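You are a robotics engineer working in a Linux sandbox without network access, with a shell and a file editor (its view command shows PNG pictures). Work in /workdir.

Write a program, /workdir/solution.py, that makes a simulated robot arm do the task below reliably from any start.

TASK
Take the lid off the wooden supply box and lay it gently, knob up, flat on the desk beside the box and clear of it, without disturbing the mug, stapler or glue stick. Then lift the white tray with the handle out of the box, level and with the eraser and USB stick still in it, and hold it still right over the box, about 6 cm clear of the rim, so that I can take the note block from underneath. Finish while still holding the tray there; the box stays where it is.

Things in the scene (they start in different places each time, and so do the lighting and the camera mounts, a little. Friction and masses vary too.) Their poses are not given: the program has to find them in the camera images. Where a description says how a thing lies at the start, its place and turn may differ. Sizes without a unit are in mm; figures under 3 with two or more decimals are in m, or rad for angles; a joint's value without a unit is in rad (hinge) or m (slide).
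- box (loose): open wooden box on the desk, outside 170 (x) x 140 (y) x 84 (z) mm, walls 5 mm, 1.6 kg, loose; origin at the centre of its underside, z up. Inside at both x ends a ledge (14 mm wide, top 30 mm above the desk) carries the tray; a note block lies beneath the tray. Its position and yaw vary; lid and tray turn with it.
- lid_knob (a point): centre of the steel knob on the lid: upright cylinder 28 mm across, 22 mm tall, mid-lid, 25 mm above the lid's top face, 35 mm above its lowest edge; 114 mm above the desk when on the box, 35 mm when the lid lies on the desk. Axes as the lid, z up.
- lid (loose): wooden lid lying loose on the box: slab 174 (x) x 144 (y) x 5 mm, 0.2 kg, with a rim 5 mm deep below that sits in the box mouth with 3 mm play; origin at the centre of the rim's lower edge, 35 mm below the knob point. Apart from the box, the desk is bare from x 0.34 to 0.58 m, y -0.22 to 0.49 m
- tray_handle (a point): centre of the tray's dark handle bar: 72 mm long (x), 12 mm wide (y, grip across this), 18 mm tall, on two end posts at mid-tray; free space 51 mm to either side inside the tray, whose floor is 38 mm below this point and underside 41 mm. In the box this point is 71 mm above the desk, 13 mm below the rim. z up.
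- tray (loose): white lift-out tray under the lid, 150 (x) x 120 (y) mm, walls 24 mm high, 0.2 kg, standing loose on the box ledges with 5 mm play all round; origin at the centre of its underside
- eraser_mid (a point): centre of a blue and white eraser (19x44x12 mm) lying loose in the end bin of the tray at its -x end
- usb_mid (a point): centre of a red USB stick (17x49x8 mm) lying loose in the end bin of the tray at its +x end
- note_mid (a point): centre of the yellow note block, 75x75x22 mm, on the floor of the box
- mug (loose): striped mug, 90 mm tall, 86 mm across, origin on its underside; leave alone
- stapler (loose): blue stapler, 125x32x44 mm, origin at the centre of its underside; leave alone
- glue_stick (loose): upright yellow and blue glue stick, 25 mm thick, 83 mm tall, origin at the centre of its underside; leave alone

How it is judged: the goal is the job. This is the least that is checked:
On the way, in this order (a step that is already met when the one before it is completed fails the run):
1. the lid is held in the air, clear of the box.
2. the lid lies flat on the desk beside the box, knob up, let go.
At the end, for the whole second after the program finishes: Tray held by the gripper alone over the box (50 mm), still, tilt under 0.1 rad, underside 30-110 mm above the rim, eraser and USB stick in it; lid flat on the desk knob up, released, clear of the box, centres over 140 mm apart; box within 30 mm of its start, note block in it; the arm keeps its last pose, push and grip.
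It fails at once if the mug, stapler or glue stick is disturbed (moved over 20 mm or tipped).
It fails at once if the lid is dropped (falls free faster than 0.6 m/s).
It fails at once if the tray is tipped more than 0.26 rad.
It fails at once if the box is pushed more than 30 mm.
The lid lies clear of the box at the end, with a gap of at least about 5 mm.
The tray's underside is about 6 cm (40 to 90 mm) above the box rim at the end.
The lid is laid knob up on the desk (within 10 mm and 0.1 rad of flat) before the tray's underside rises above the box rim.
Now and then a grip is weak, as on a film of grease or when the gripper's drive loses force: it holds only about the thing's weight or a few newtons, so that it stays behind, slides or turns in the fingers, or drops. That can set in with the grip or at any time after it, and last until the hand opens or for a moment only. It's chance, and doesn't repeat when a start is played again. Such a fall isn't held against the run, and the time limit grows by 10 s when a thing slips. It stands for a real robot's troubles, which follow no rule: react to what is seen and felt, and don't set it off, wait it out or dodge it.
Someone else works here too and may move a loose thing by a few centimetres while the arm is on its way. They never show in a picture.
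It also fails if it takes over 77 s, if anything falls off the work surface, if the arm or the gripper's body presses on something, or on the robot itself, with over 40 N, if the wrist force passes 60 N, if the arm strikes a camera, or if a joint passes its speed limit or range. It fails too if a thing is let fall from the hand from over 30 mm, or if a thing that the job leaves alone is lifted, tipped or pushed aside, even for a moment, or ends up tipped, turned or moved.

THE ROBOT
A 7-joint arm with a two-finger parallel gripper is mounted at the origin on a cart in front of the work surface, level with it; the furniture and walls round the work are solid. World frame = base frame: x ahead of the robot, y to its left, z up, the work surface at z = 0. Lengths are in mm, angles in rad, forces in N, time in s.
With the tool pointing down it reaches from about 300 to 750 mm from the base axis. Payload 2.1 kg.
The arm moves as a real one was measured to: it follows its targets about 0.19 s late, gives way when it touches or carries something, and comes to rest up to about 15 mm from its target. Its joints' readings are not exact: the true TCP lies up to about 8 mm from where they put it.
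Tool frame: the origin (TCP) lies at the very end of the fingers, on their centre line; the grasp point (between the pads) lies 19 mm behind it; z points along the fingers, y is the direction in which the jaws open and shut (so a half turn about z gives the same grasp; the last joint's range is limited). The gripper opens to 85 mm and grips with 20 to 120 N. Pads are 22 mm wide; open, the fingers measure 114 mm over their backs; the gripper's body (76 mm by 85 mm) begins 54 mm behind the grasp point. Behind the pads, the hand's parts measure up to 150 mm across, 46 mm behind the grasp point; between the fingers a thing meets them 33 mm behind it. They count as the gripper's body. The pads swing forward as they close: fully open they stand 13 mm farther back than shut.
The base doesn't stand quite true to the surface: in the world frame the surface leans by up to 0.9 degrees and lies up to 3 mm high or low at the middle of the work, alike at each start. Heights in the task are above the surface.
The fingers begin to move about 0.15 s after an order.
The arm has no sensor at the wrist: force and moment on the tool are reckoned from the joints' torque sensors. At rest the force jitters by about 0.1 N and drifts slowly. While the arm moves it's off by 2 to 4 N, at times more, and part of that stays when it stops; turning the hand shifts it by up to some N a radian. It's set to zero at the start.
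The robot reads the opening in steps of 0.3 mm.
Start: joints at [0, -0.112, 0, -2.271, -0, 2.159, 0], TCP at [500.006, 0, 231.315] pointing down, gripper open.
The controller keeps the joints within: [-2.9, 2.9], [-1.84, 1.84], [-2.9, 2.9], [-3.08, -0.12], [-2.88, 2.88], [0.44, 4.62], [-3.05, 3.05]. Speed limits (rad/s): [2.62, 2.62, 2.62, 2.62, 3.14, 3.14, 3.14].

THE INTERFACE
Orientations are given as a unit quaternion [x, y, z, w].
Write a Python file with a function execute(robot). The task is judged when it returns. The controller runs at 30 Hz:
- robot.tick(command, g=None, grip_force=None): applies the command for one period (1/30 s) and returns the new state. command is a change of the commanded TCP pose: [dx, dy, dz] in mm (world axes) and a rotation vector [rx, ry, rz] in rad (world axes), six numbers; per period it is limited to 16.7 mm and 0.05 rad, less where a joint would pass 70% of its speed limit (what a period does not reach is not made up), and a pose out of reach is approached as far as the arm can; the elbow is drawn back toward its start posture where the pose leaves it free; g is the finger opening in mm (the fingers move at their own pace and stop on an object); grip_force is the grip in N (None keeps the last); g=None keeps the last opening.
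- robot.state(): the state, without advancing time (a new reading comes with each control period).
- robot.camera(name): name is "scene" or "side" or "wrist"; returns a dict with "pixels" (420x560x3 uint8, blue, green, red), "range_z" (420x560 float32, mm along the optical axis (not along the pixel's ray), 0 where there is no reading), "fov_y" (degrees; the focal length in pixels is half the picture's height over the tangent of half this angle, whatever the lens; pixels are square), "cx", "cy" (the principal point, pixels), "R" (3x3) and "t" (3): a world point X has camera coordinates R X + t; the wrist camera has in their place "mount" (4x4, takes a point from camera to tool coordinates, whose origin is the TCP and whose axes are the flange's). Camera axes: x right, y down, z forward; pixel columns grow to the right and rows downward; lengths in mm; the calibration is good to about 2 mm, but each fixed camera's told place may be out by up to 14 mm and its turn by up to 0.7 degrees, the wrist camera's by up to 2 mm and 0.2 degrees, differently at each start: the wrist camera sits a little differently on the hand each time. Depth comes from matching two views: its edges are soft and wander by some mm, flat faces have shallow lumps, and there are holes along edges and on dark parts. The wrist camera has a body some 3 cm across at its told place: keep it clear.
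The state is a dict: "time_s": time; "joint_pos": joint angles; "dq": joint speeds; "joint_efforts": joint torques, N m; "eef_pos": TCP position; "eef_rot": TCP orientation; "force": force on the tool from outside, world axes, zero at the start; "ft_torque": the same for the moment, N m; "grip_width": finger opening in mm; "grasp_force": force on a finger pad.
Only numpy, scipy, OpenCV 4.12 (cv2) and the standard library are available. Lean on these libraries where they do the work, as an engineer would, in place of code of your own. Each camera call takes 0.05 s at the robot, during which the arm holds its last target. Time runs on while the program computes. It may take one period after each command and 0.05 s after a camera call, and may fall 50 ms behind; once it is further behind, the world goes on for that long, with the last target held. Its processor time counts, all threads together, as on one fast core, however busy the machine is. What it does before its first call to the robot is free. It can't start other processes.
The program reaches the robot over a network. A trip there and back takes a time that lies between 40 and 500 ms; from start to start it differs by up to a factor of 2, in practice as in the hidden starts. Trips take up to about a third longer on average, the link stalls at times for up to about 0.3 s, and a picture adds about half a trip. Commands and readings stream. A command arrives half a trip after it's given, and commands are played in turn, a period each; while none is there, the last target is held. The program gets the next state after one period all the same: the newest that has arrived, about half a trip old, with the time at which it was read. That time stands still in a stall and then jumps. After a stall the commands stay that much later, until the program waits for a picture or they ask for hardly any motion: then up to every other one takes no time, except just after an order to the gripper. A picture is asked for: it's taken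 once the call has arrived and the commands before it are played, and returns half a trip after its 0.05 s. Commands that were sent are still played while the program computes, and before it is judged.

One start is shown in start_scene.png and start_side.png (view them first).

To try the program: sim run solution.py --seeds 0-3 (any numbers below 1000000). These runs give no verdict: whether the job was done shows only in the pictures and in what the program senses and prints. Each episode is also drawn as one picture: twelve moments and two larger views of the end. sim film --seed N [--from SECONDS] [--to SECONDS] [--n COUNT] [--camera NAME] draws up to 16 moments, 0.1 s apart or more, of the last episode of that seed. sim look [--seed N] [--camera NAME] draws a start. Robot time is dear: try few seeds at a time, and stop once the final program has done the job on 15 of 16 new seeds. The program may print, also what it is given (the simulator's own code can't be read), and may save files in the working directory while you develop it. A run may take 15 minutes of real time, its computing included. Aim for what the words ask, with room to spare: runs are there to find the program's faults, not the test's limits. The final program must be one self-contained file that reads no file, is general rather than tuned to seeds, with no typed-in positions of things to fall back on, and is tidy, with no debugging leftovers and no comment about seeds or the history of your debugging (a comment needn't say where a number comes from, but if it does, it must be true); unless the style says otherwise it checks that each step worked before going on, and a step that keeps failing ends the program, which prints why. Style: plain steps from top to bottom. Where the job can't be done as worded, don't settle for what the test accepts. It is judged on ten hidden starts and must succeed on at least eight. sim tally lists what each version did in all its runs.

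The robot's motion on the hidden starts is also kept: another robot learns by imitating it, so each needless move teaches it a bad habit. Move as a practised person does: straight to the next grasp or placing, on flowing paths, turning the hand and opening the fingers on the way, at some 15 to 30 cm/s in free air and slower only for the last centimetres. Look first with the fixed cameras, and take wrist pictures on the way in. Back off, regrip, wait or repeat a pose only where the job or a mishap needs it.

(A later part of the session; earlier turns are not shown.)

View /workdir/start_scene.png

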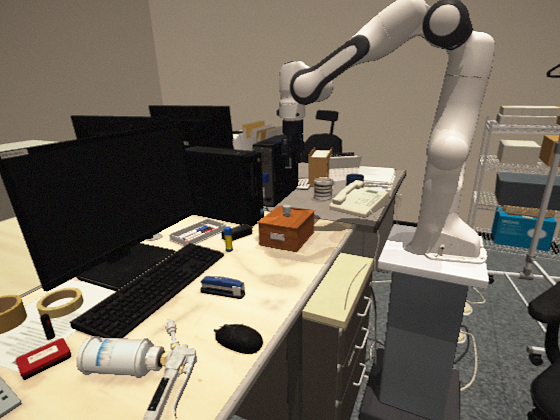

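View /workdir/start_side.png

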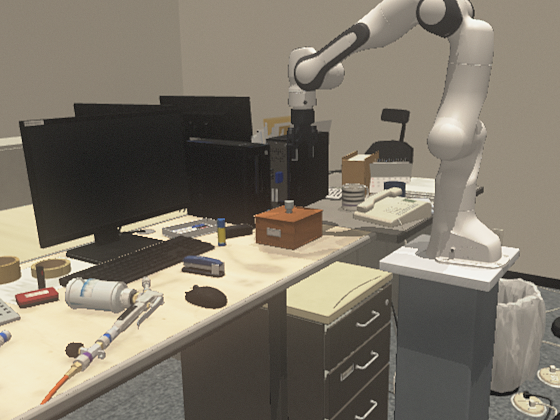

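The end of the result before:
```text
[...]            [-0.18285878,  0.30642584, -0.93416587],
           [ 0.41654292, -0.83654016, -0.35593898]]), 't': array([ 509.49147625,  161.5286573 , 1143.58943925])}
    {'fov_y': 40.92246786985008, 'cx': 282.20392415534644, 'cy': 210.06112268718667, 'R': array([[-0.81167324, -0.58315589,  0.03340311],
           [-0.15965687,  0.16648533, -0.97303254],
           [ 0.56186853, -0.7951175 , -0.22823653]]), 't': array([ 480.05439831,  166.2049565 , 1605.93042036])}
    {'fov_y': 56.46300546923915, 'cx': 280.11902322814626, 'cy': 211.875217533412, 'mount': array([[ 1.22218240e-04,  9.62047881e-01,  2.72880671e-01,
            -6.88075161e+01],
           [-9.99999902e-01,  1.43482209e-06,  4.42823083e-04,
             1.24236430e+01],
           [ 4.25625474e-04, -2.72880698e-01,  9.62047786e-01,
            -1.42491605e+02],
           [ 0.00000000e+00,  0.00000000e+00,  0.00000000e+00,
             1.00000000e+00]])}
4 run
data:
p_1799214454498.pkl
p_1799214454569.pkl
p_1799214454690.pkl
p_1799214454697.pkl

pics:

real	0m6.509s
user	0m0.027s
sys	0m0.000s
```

```bash
cd /workdir; cat > viz.py <<'E'
import numpy as np, pickle, glob, cv2
from scipy.spatial.transform import Rotation as Ro
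def cloud(c,s=None):
    z=c['range_z']; f=210/np.tan(np.radians(c['fov_y'])/2)
    v,u=np.mgrid[:420,:560]
    P=np.stack([(u-c['cx'])/f*z,(v-c['cy'])/f*z,z],-1)
    if 'mount' in c:
        M=c['mount'];P=P@M[:3,:3].T+M[:3,3]
        P=P@Ro.from_quat(s['eef_rot']).as_matrix().T+s['eef_pos']
    else: P=(P-c['t'])@c['R']
    return P,z>0
def top(P,ok,col,x0=250,x1=750,y0=-400,y1=600,res=2,zmax=130):
    m=ok&(P[...,2]<zmax+20)&(P[...,2]>-30)
    p=P[m];c=col[m];o=np.argsort(p[:,2]);p=p[o];c=c[o]
    H=int((x1-x0)/res);W=int((y1-y0)/res)
    r=((x1-p[:,0])/res).astype(int);q=((y1-p[:,1])/res).astype(int)
    k=(r>=0)&(r<H)&(q>=0)&(q<W)
    a=np.zeros((H,W,3),np.uint8);b=a.copy()
    a[r[k],q[k]]=c[k]
    b[r[k],q[k]]=cv2.applyColorMap(np.clip((p[k,2]+10)/(zmax+10)*255,0,255).astype(np.uint8)[:,None],cv2.COLORMAP_JET)[:,0]
    return np.hstack([a,b])
if __name__=='__main__':
    ds=[pickle.load(open(f,'rb')) for f in sorted(glob.glob('data/p_*'))]
    cv2.imwrite('pics/a.png',np.vstack([np.hstack([d[n]['pixels'] for n in('scene','side','wrist')]) for d in ds]))
    cv2.imwrite('pics/b.png',np.hstack([np.vstack([top(*cloud(d[n],d['s0']),d[n]['pixels']) for n in('scene','side','wrist')]) for d in ds[:2]]))
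E
python3 viz.py; ls . pics
```

View /workdir/pics/a.png

View /workdir/pics/b.png

```text
.:
data
pics
probe.py
start_scene.png
start_side.png
viz.py

pics:
a.png
b.png
```

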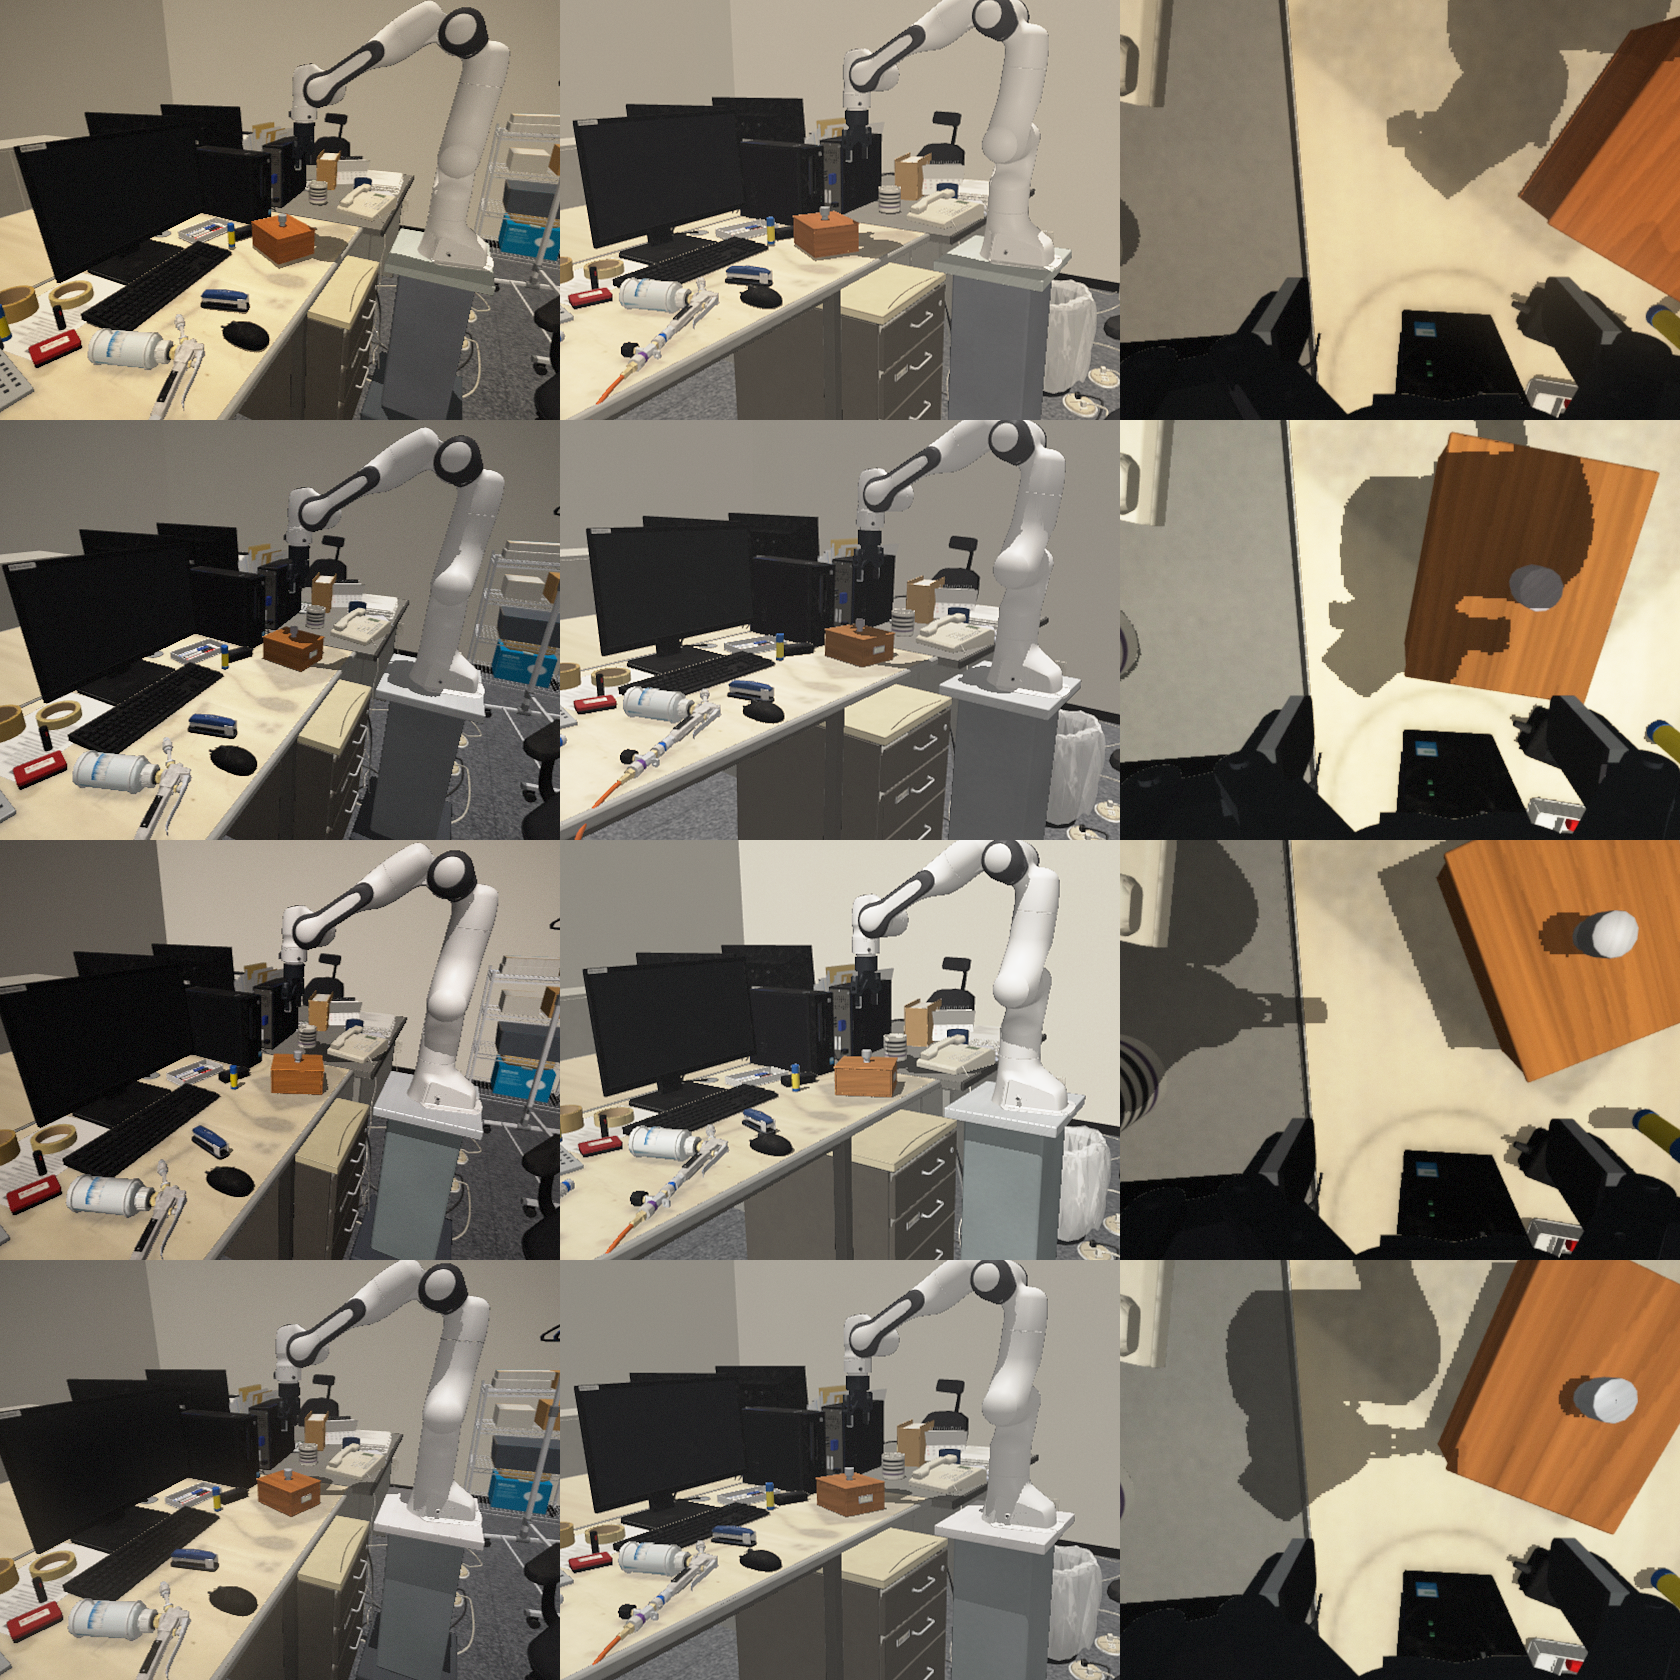

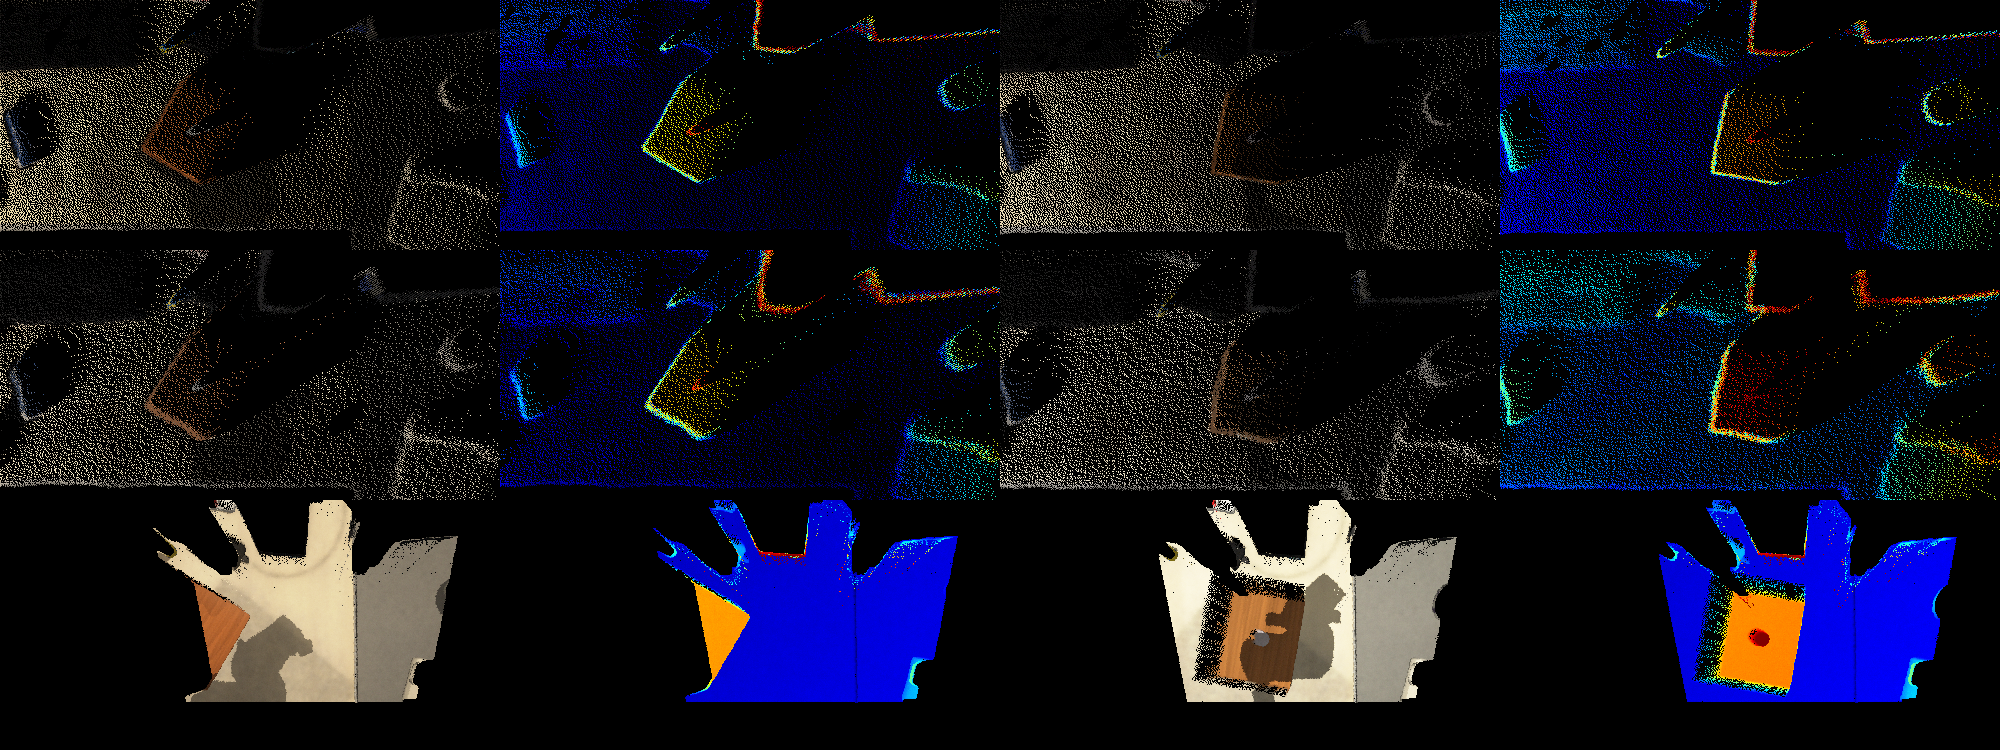

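```bash
cd /workdir; cat > rec.py <<'E'
import numpy as np, pickle, time
class Rec:
    def __init__(s,r): s.r=r; s.log=[]; s.pics=[]; s.cum=np.zeros(6)
    def state(s): return s.r.state()
    def tick(s,c,g=None,grip_force=None):
        st=s.r.tick(c,g,grip_force); s.cum=s.cum+np.asarray(c); s.log.append(dict(st,cum=s.cum,g=g)); return st
    def camera(s,n):
        a=s.r.state(); c=s.r.camera(n); s.pics.append((n,c,a,s.r.state())); return c
    def save(s,tag):
        f='data/%s_%d.pkl'%(tag,int(time.time()*1e6)%10**10); pickle.dump(dict(log=s.log,pics=s.pics),open(f,'wb')); print(f)
E
cat > explore.py <<'E'
import numpy as np, cv2
from scipy.spatial.transform import Rotation as Ro
exec(open('rec.py').read())
exec(open('viz.py').read().split("if __name__")[0])
def execute(r0):
    r=Rec(r0)
    try: run(r)
    finally: r.save('e')
def run(r):
    ref=np.r_[r.state()['eef_pos'],0.]
    def go(p,T,g=None):
        nonlocal ref
        n=int(T*30);a=ref.copy();p=np.array(p,float)
        for i in range(1,n+1):
            u=i/n;q=a+(p-a)*(10*u**3-15*u**4+6*u**5);d=q-ref;ref=q
            r.tick([*d[:3],0,0,d[3]],g)
    def wait(T,g=None,f=None):
        for i in range(int(T*30)): r.tick(np.zeros(6),g,f)
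    def err(t):
        s=r.state();e=ref[:3]-s['eef_pos'];w=(Ro.from_euler('z',ref[3])*Ro.from_quat([1,0,0,0])*Ro.from_quat(s['eef_rot']).inv()).as_rotvec()
        if t:print(t,s['time_s'],e.round(1),w.round(3),s['force'].round(1),s['grip_width'],s['grasp_force'])
        return np.r_[e,w]
    def fix():
        wait(.5);err('open')
        for i in range(30): r.tick(err('')*.07)
        err('closed')
    c=r.camera('scene');P,ok=cloud(c)
    m=ok&(P[...,0]>340)&(P[...,0]<610)&(P[...,1]>-220)&(P[...,1]<490)
    z0=np.median(P[m][:,2]);p=P[m&(abs(P[...,2]-z0-80)<15)]
    (x,y),(a,b),an=cv2.minAreaRect(p[:,:2].astype('f4'));yaw=(np.radians(an+(90 if a<b else 0))+np.pi/2)%np.pi-np.pi/2
    print(x,y,a,b,yaw,z0)
    go([x,y,160,yaw],1.4);r.camera('wrist');r.camera('wrist');fix()
    P,ok=cloud(r.camera('wrist'),r.state());m=ok&(np.hypot(P[...,0]-x,P[...,1]-y)<45)
    zl=np.median(P[m][:,2]);k=P[m&(abs(P[...,2]-zl-36)<4)].mean(0);print(zl,k)
    go([k[0],k[1],zl+10,yaw],1);fix();r.camera('wrist');wait(1.2,0,60);err('grip');r.camera('wrist')
    go([k[0],k[1],zl+50,yaw],.8);wait(.5);err('up');r.camera('wrist')
    yy=k[1]+(-210 if k[1]>135 else 210)
    go([460,yy,zl+50,yaw],1.4);wait(.4);err('over');go([460,yy,zl-60,yaw],1);wait(.4);err('low')
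    f0=r.state()['force'][2]
    for i in range(90):
        s=r.tick([0,0,-.6,0,0,0]);ref[2]-=.6
        if s['force'][2]-f0>10:break
    wait(.5);err('down');r.camera('wrist');wait(1,50);r.camera('wrist')
    go([460,yy,130,yaw],1);r.camera('wrist');go([k[0],k[1],125,yaw],1.3);fix();r.camera('wrist');r.camera('scene')
    go([k[0],k[1],zl-89+52,yaw],1.2);fix();r.camera('wrist');wait(1,0,60);err('grip');r.camera('wrist')
    go([k[0],k[1],zl-89+52+114,yaw],2);fix();r.camera('wrist');r.camera('scene');r.camera('side')
E
sim run explore.py --seeds 0; ls pics data
```

```text
seed 0: stopped at 24.99 s: the force at the wrist passed 60 N (24.99 s)
  peaks (forces smoothed over 0.04 s; joint_speed as a share of its limit): {'wrist_N': 60.29, 'joint_speed': 0.25}
  printed:
    448.631103515625 105.88733673095703 170.9309844970703 200.73306274414062 -0.3649314994349586 2.5667895031971826
    open 2.5667 [0.1 5.  0.5] [ 0.017 -0.018 -0.015] [ 3.1 -0.2 -1.6] 85.38600000000001 0.0
    closed 3.55 [-1.6 -1.   2.5] [-0.001 -0.002  0.001] [ 2.3 -0.5 -0.6] 85.38600000000001 0.0
    131.60022797714518 [447.59251819  97.40876707 169.78312983]
    open 5.2833 [ 3.4 -1.3 -3.7] [-0.007  0.007  0.018] [ 1.7 -0.9 -0.5] 85.38600000000001 0.0
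    closed 6.3 [ 3.5 -0.9  1.9] [-0.007 -0.001  0.007] [ 2.3 -0.3 -1. ] 85.38600000000001 0.0
    grip 7.7167 [ 0.1 -1.5  1.5] [-0.008  0.001  0.001] [ 2.1 -0.  -0.7] 0.0 0.0
    up 9.2583 [-9.4 -3.7  6.2] [-0.013  0.019  0.   ] [ 1.2 -1.5 -0.4] 0.0 0.0
    over 11.2833 [-4.5 -2.1  4.4] [-0.024  0.015 -0.022] [ 1.1 -1.2 -1.5] 0.0 0.0
    low 12.6917 [-2.2  0.3  5.2] [-0.007 -0.012 -0.02 ] [ 2.6 -0.3 -0.4] 0.0 0.0
    down 16.1917 [-3.1  2.4  0.4] [ 0.002 -0.002 -0.023] [ 2.   0.1 -0.6] 0.0 0.0
    open 20.6917 [-13.1 -27.  -11.4] [-0.015  0.022 -0.011] [ 2.5 11.2  7.3] 50.008 6.690424400148913
    closed 21.6917 [-9.7  3.2 -4.5] [-0.013  0.019  0.005] [ 7.5 12.6 11.2] 50.008 8.684570799814537
    open 23.8083 [-15.5 -10.9 -28.6] [-0.015  0.064 -0.031] [ 7.  18.6 24.6] 50.008 14.547536447353195
    closed 24.825 [-18.8 -16.7 -24.1] [-0.013  0.058 -0.014] [ 8.5 29.8 42.2] 50.008 22.874990631826222
    data/e_4615438935.pkl
seed 0 drawn, picture: /workdir/pics/film_5_0.png
1 run
data:
e_4615438935.pkl
p_1799214454498.pkl
p_1799214454569.pkl
p_1799214454690.pkl
p_1799214454697.pkl

pics:
a.png
b.png
film_5_0.png
```

```bash
cd /workdir; cat > show.py <<'E'
import sys,pickle,numpy as np,cv2
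from viz import *
d=pickle.load(open(sys.argv[1],'rb'));T=[]
sel=[int(a) for a in sys.argv[2:]] or range(len(d['pics']))
for i in sel:
    n,c,a,b=d['pics'][i];P,ok=cloud(c,b)
    h=cv2.applyColorMap(np.clip((P[...,2]+10)/200*255,0,255).astype('u1'),cv2.COLORMAP_TURBO);h[~ok]=0
    im=np.hstack([c['pixels'],h]);cv2.putText(im,'%d t=%.1f'%(i,b['time_s']),(5,25),0,.9,(0,255,0),2);T.append(im)
if len(T)%2:T.append(T[0]*0)
im=np.vstack([np.hstack(T[i:i+2]) for i in range(0,len(T),2)]);cv2.imwrite('pics/a.png',cv2.resize(im,None,fx=.8,fy=.8,interpolation=cv2.INTER_AREA))
E
python3 show.py data/e_4615438935.pkl 0 1 3 4 5 11
```

View /workdir/pics/a.png

View /workdir/pics/film_5_0.png

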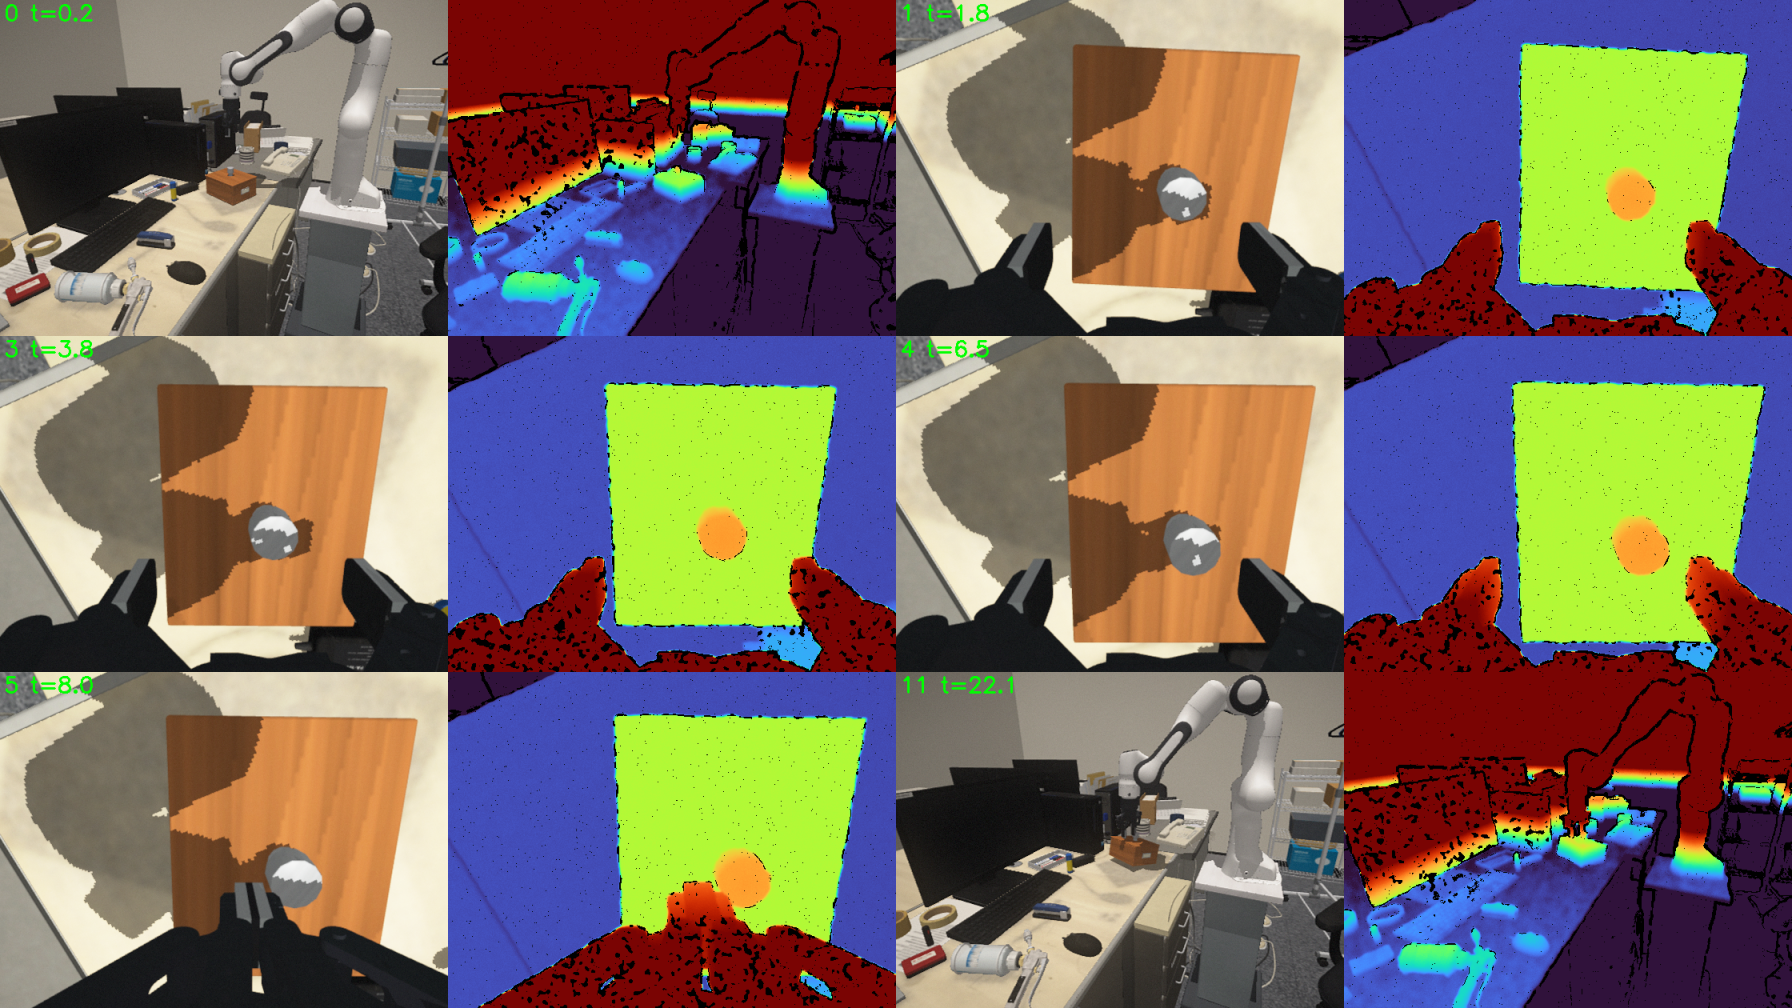

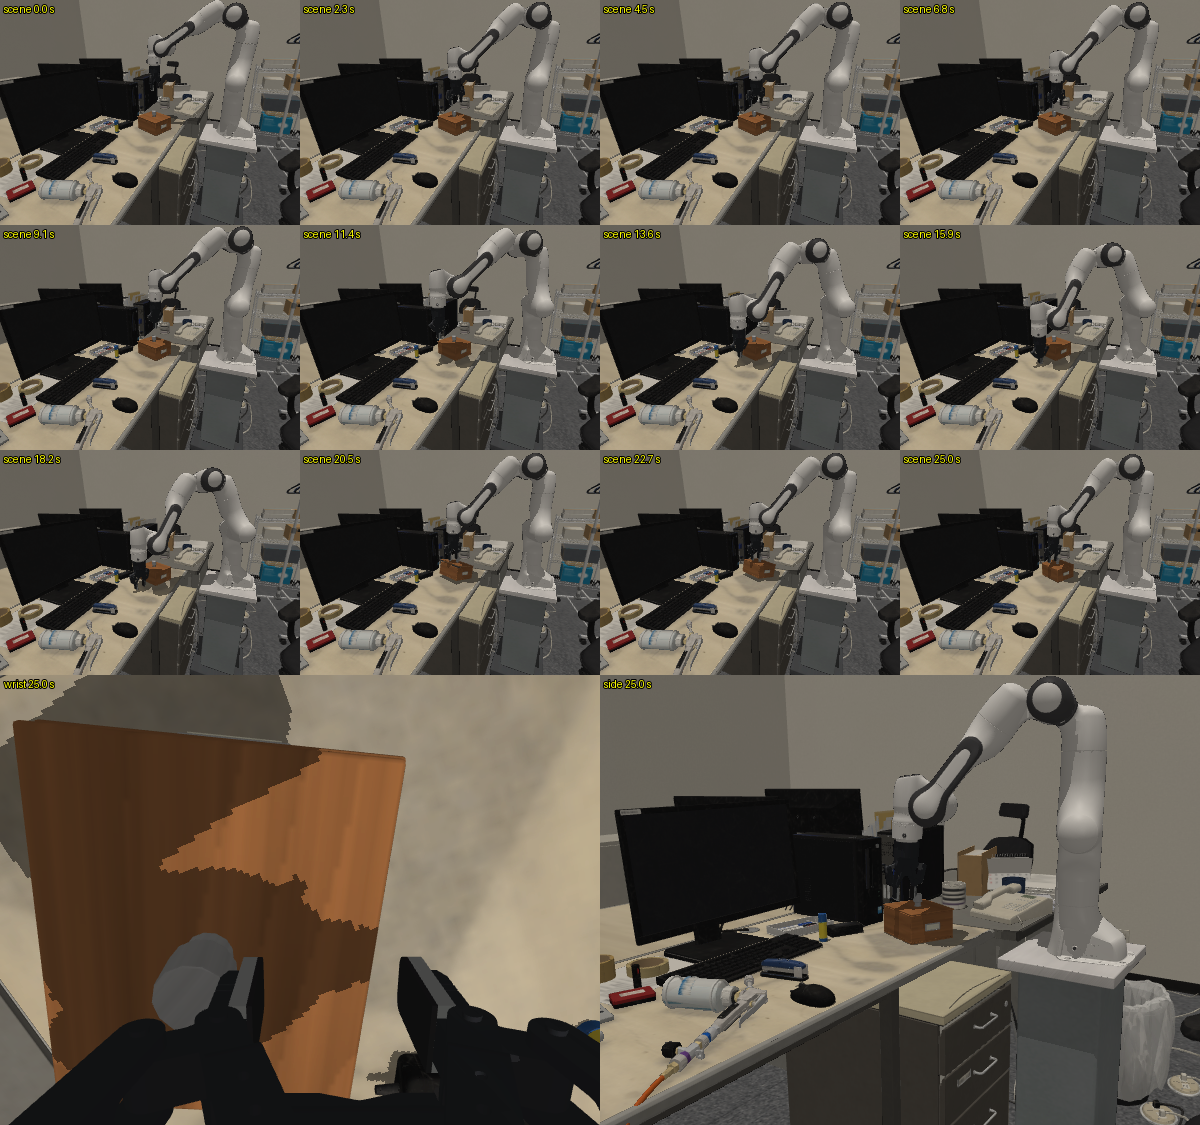

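```bash
cd /workdir; cat > plot.py <<'E'
import numpy as np,cv2
def plot(panels,fn='pics/a.png',W=1700,H=190):
    out=[];C=[(0,0,220),(0,150,0),(220,0,0),(0,150,200),(200,0,200),(150,150,0),(0,0,0)]
    for name,t,Y in panels:
        Y=np.array(Y,float).reshape(len(t),-1);im=np.full((H,W,3),255,'u1');lo,hi=Y.min(),Y.max()+1e-9
        X=lambda t:(t-panels[0][1][0])/(panels[0][1][-1]-panels[0][1][0])*(W-1);V=lambda y:(H-6)-(y-lo)/(hi-lo)*(H-12)
        for s in range(int(t[0]),int(t[-1])+1):cv2.line(im,(int(X(s)),0),(int(X(s)),H),(225,)*3);cv2.putText(im,str(s),(int(X(s)),H-3),0,.4,(0,0,0))
        cv2.line(im,(0,int(V(0))),(W,int(V(0))),(170,)*3)
        for j in range(Y.shape[1]):cv2.polylines(im,[np.c_[X(t),V(Y[:,j])].astype('i4')],0,C[j],1,cv2.LINE_AA)
        cv2.putText(im,'%s [%.3g,%.3g]'%(name,lo,hi),(5,15),0,.5,(0,0,0));im[-1]=0;out.append(im)
    cv2.imwrite(fn,np.vstack(out))
E
cat > dyn.py <<'E'
import pickle,numpy as np
from plot import plot
from scipy.spatial.transform import Rotation as Ro
DH=[(0,333,0),(0,0,-1),(0,316,1),(82.5,0,1),(-82.5,384,-1),(0,0,1),(88,0,1)]
def jac(q,p):
    R=np.eye(3);o=np.zeros(3);J=[]
    for (a,d,al),qi in zip(DH,q):
        o=o+R[:,0]*a;R=R@Ro.from_euler('XZ',[al*np.pi/2,qi]).as_matrix();o=o+R[:,2]*d
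        J.append(np.r_[np.cross(R[:,2],p-o),R[:,2]])
    return np.array(J).T,R,o
if __name__=='__main__':
    L=pickle.load(open('data/e_4615438935.pkl','rb'))['log']
    print(jac(L[0]['joint_pos'],L[0]['eef_pos']))
    L=[l for l in L if l['time_s']<19.8]
    t=np.array([l['time_s'] for l in L]);cum=np.array([l['cum'] for l in L]);R=Ro.from_quat([1,0,0,0]);E=[];EQ=[]
    for l,d in zip(L,np.diff(cum,axis=0,prepend=0)):
        R=Ro.from_rotvec(d[3:])*R;e=np.r_[l['cum'][:3]+[500,0,231.3]-l['eef_pos'],(R*Ro.from_quat(l['eef_rot']).inv()).as_rotvec()]
        E.append(e);EQ.append(np.linalg.pinv(jac(l['joint_pos'],l['eef_pos'])[0])@e)
    EQ=np.array(EQ);q=np.array([l['joint_pos'] for l in L]);dq=np.array([l['dq'] for l in L]);qc=q+EQ
    e=np.array([np.interp(t-.29,t,qc[:,j]) for j in range(7)]).T-q
    plot([('j%d err, dq/10'%(j+1),t,np.clip(np.c_[e[:,j],dq[:,j]/10],-.03,.03)) for j in range(7)]+[('F',t,[l['force'] for l in L]),('w',t,[l['grip_width'] for l in L])])
E
python3 dyn.py
```

View /workdir/pics/a.png

```text
(array([[-6.36917308e-04, -1.03801360e+02, -6.13645942e-04,
         4.26807839e+02, -1.38564462e-04,  2.80781960e+02,
         8.26301375e-13],
       [ 4.99641531e+02, -1.83650007e-04,  4.85688667e+02,
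         4.16506337e-04,  1.84449381e+02,  1.64901884e-04,
         3.77475828e-15],
       [ 0.00000000e+00, -4.99641531e+02,  2.64015838e-05,
         4.51381147e+02,  9.78449079e-05,  8.67735599e+01,
        -3.61171048e-15],
       [ 0.00000000e+00, -1.76924471e-06, -1.06858361e-01,
         1.05683715e-06,  8.29510646e-01,  7.51233001e-07,
        -4.37089678e-03],
       [ 0.00000000e+00,  1.00000000e+00, -1.89058590e-07,
        -1.00000000e+00,  9.19418574e-07, -1.00000000e+00,
         5.27181608e-07],
       [ 1.00000000e+00,  1.11022302e-16,  9.94274253e-01,
        -7.65650970e-08, -5.58490903e-01, -5.30470238e-07,
        -9.99990448e-01]]), array([[ 9.99990448e-01,  2.52433756e-06, -4.37089678e-03],
       [ 2.52666595e-06, -1.00000000e+00,  5.27181608e-07],
       [-4.37089678e-03, -5.38220369e-07, -9.99990448e-01]]), array([5.00867131e+02, 4.89095584e-04, 5.09595961e+02]))
```

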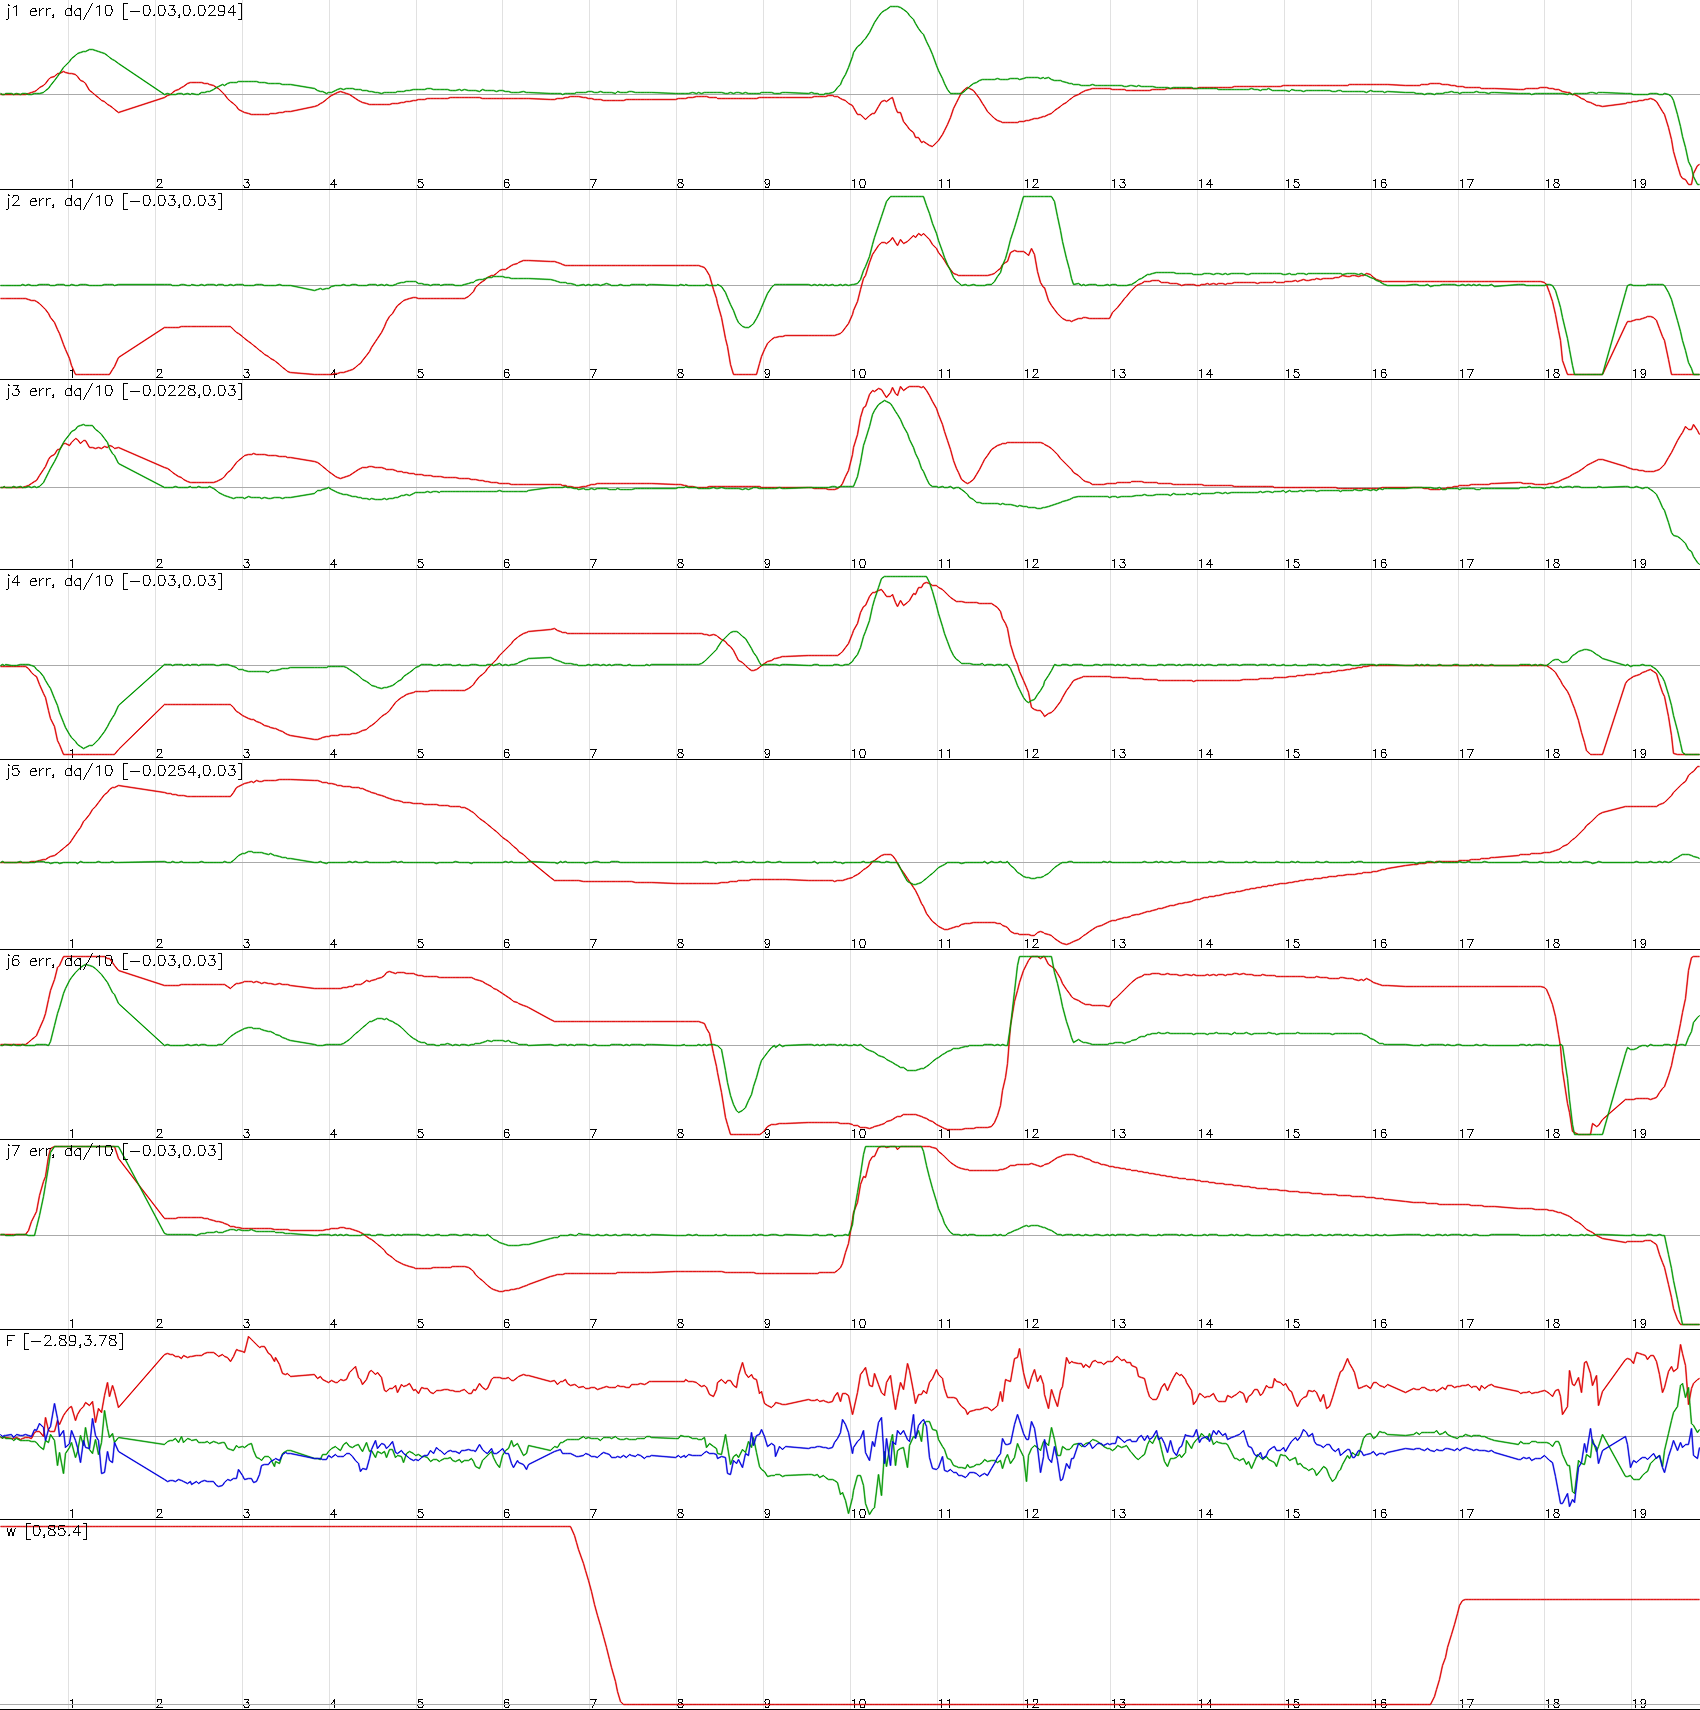

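```bash
cd /workdir; cat > dyn2.py <<'E'
import pickle,numpy as np
from plot import plot
from dyn import jac
from scipy.spatial.transform import Rotation as Ro
from scipy.optimize import least_squares
L=pickle.load(open('data/e_4615438935.pkl','rb'))['log']
L=[l for l in L if l['time_s']<24.9]
t=np.array([l['time_s'] for l in L]);cum=np.array([l['cum'] for l in L]);R=Ro.from_quat([1,0,0,0]);C=[];M=[];J=[]
R0=R
for l,d in zip(L,np.diff(cum,axis=0,prepend=0)):
    R=Ro.from_rotvec(d[3:])*R;C.append(np.r_[l['cum'][:3]+[500,0,231.3],(R*R0.inv()).as_rotvec()]);M.append(np.r_[l['eef_pos'],(Ro.from_quat(l['eef_rot'])*R0.inv()).as_rotvec()])
    j=jac(l['joint_pos'],l['eef_pos'])[0];j[:3]/=1000;J.append(j)
C=np.array(C);M=np.array(M);J=np.array(J);dq=np.array([l['dq'] for l in L]);F=np.array([np.r_[l['force'],l['ft_torque']] for l in L])
print(np.round(np.diff(t)[:80],3))
e=np.array([np.interp(t-.1,t,C[:,j]) for j in range(6)]).T-M;e[:,:3]/=1000
Kq=np.diag([40,30,50,25,35,25,10]);Kx=np.diag([400]*3+[15]*3);Dq=np.diag([4,6,5,5,3,2,1]);Dx=np.diag([37]*3+[2]*3)
tau=np.array([(Kq+j.T@Kx@j)@np.linalg.pinv(j)@x-(Dq+j.T@Dx@j)@v for j,x,v in zip(J,e,dq)])
k=t<19.5
plot([('j%d tau, dq'%(j+1),t[k],np.clip(np.c_[tau[:,j],np.tanh(dq[:,j]*50)],-2.5,2.5)[k]) for j in range(7)])
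j=J[300];print((j@np.linalg.inv(Kq+j.T@Kx@j)*1000).round(1))
E
python3 dyn2.py
```

View /workdir/pics/a.png

```text
[0.025 0.025 0.008 0.075 0.025 0.033 0.042 0.025 0.033 0.042 0.025 0.042
 0.025 0.033 0.042 0.025 0.033 0.025 0.042 0.033 0.025 0.05  0.025 0.042
 0.025 0.042 0.025 0.033 0.042 0.017 0.05  0.033 0.033 0.033 0.033 0.033
 0.033 0.033 0.033 0.017 0.05  0.525 0.033 0.033 0.033 0.033 0.033 0.033
 0.025 0.042 0.033 0.017 0.05  0.025 0.033 0.042 0.033 0.025 0.042 0.033
 0.025 0.042 0.025 0.042 0.025 0.033 0.042 0.025 0.042 0.025 0.042 0.033
 0.025 0.033 0.042 0.025 0.033 0.042 0.025 0.042]
[[ -1.1   1.6  -0.9   2.4  -0.5   1.6  -1. ]
 [  1.6   1.1   1.3   1.6   0.6   1.1   1.5]
 [  0.   -3.    0.1   0.8   0.1  -1.8   0. ]
 [ -2.   -1.3  -0.2  -1.6  12.6   8.3  -5.7]
 [ -1.3   4.7  -0.2   4.3   8.3 -12.6  -3.3]
 [  2.2   0.    1.7   0.   -6.6  -0.2 -35. ]]
```

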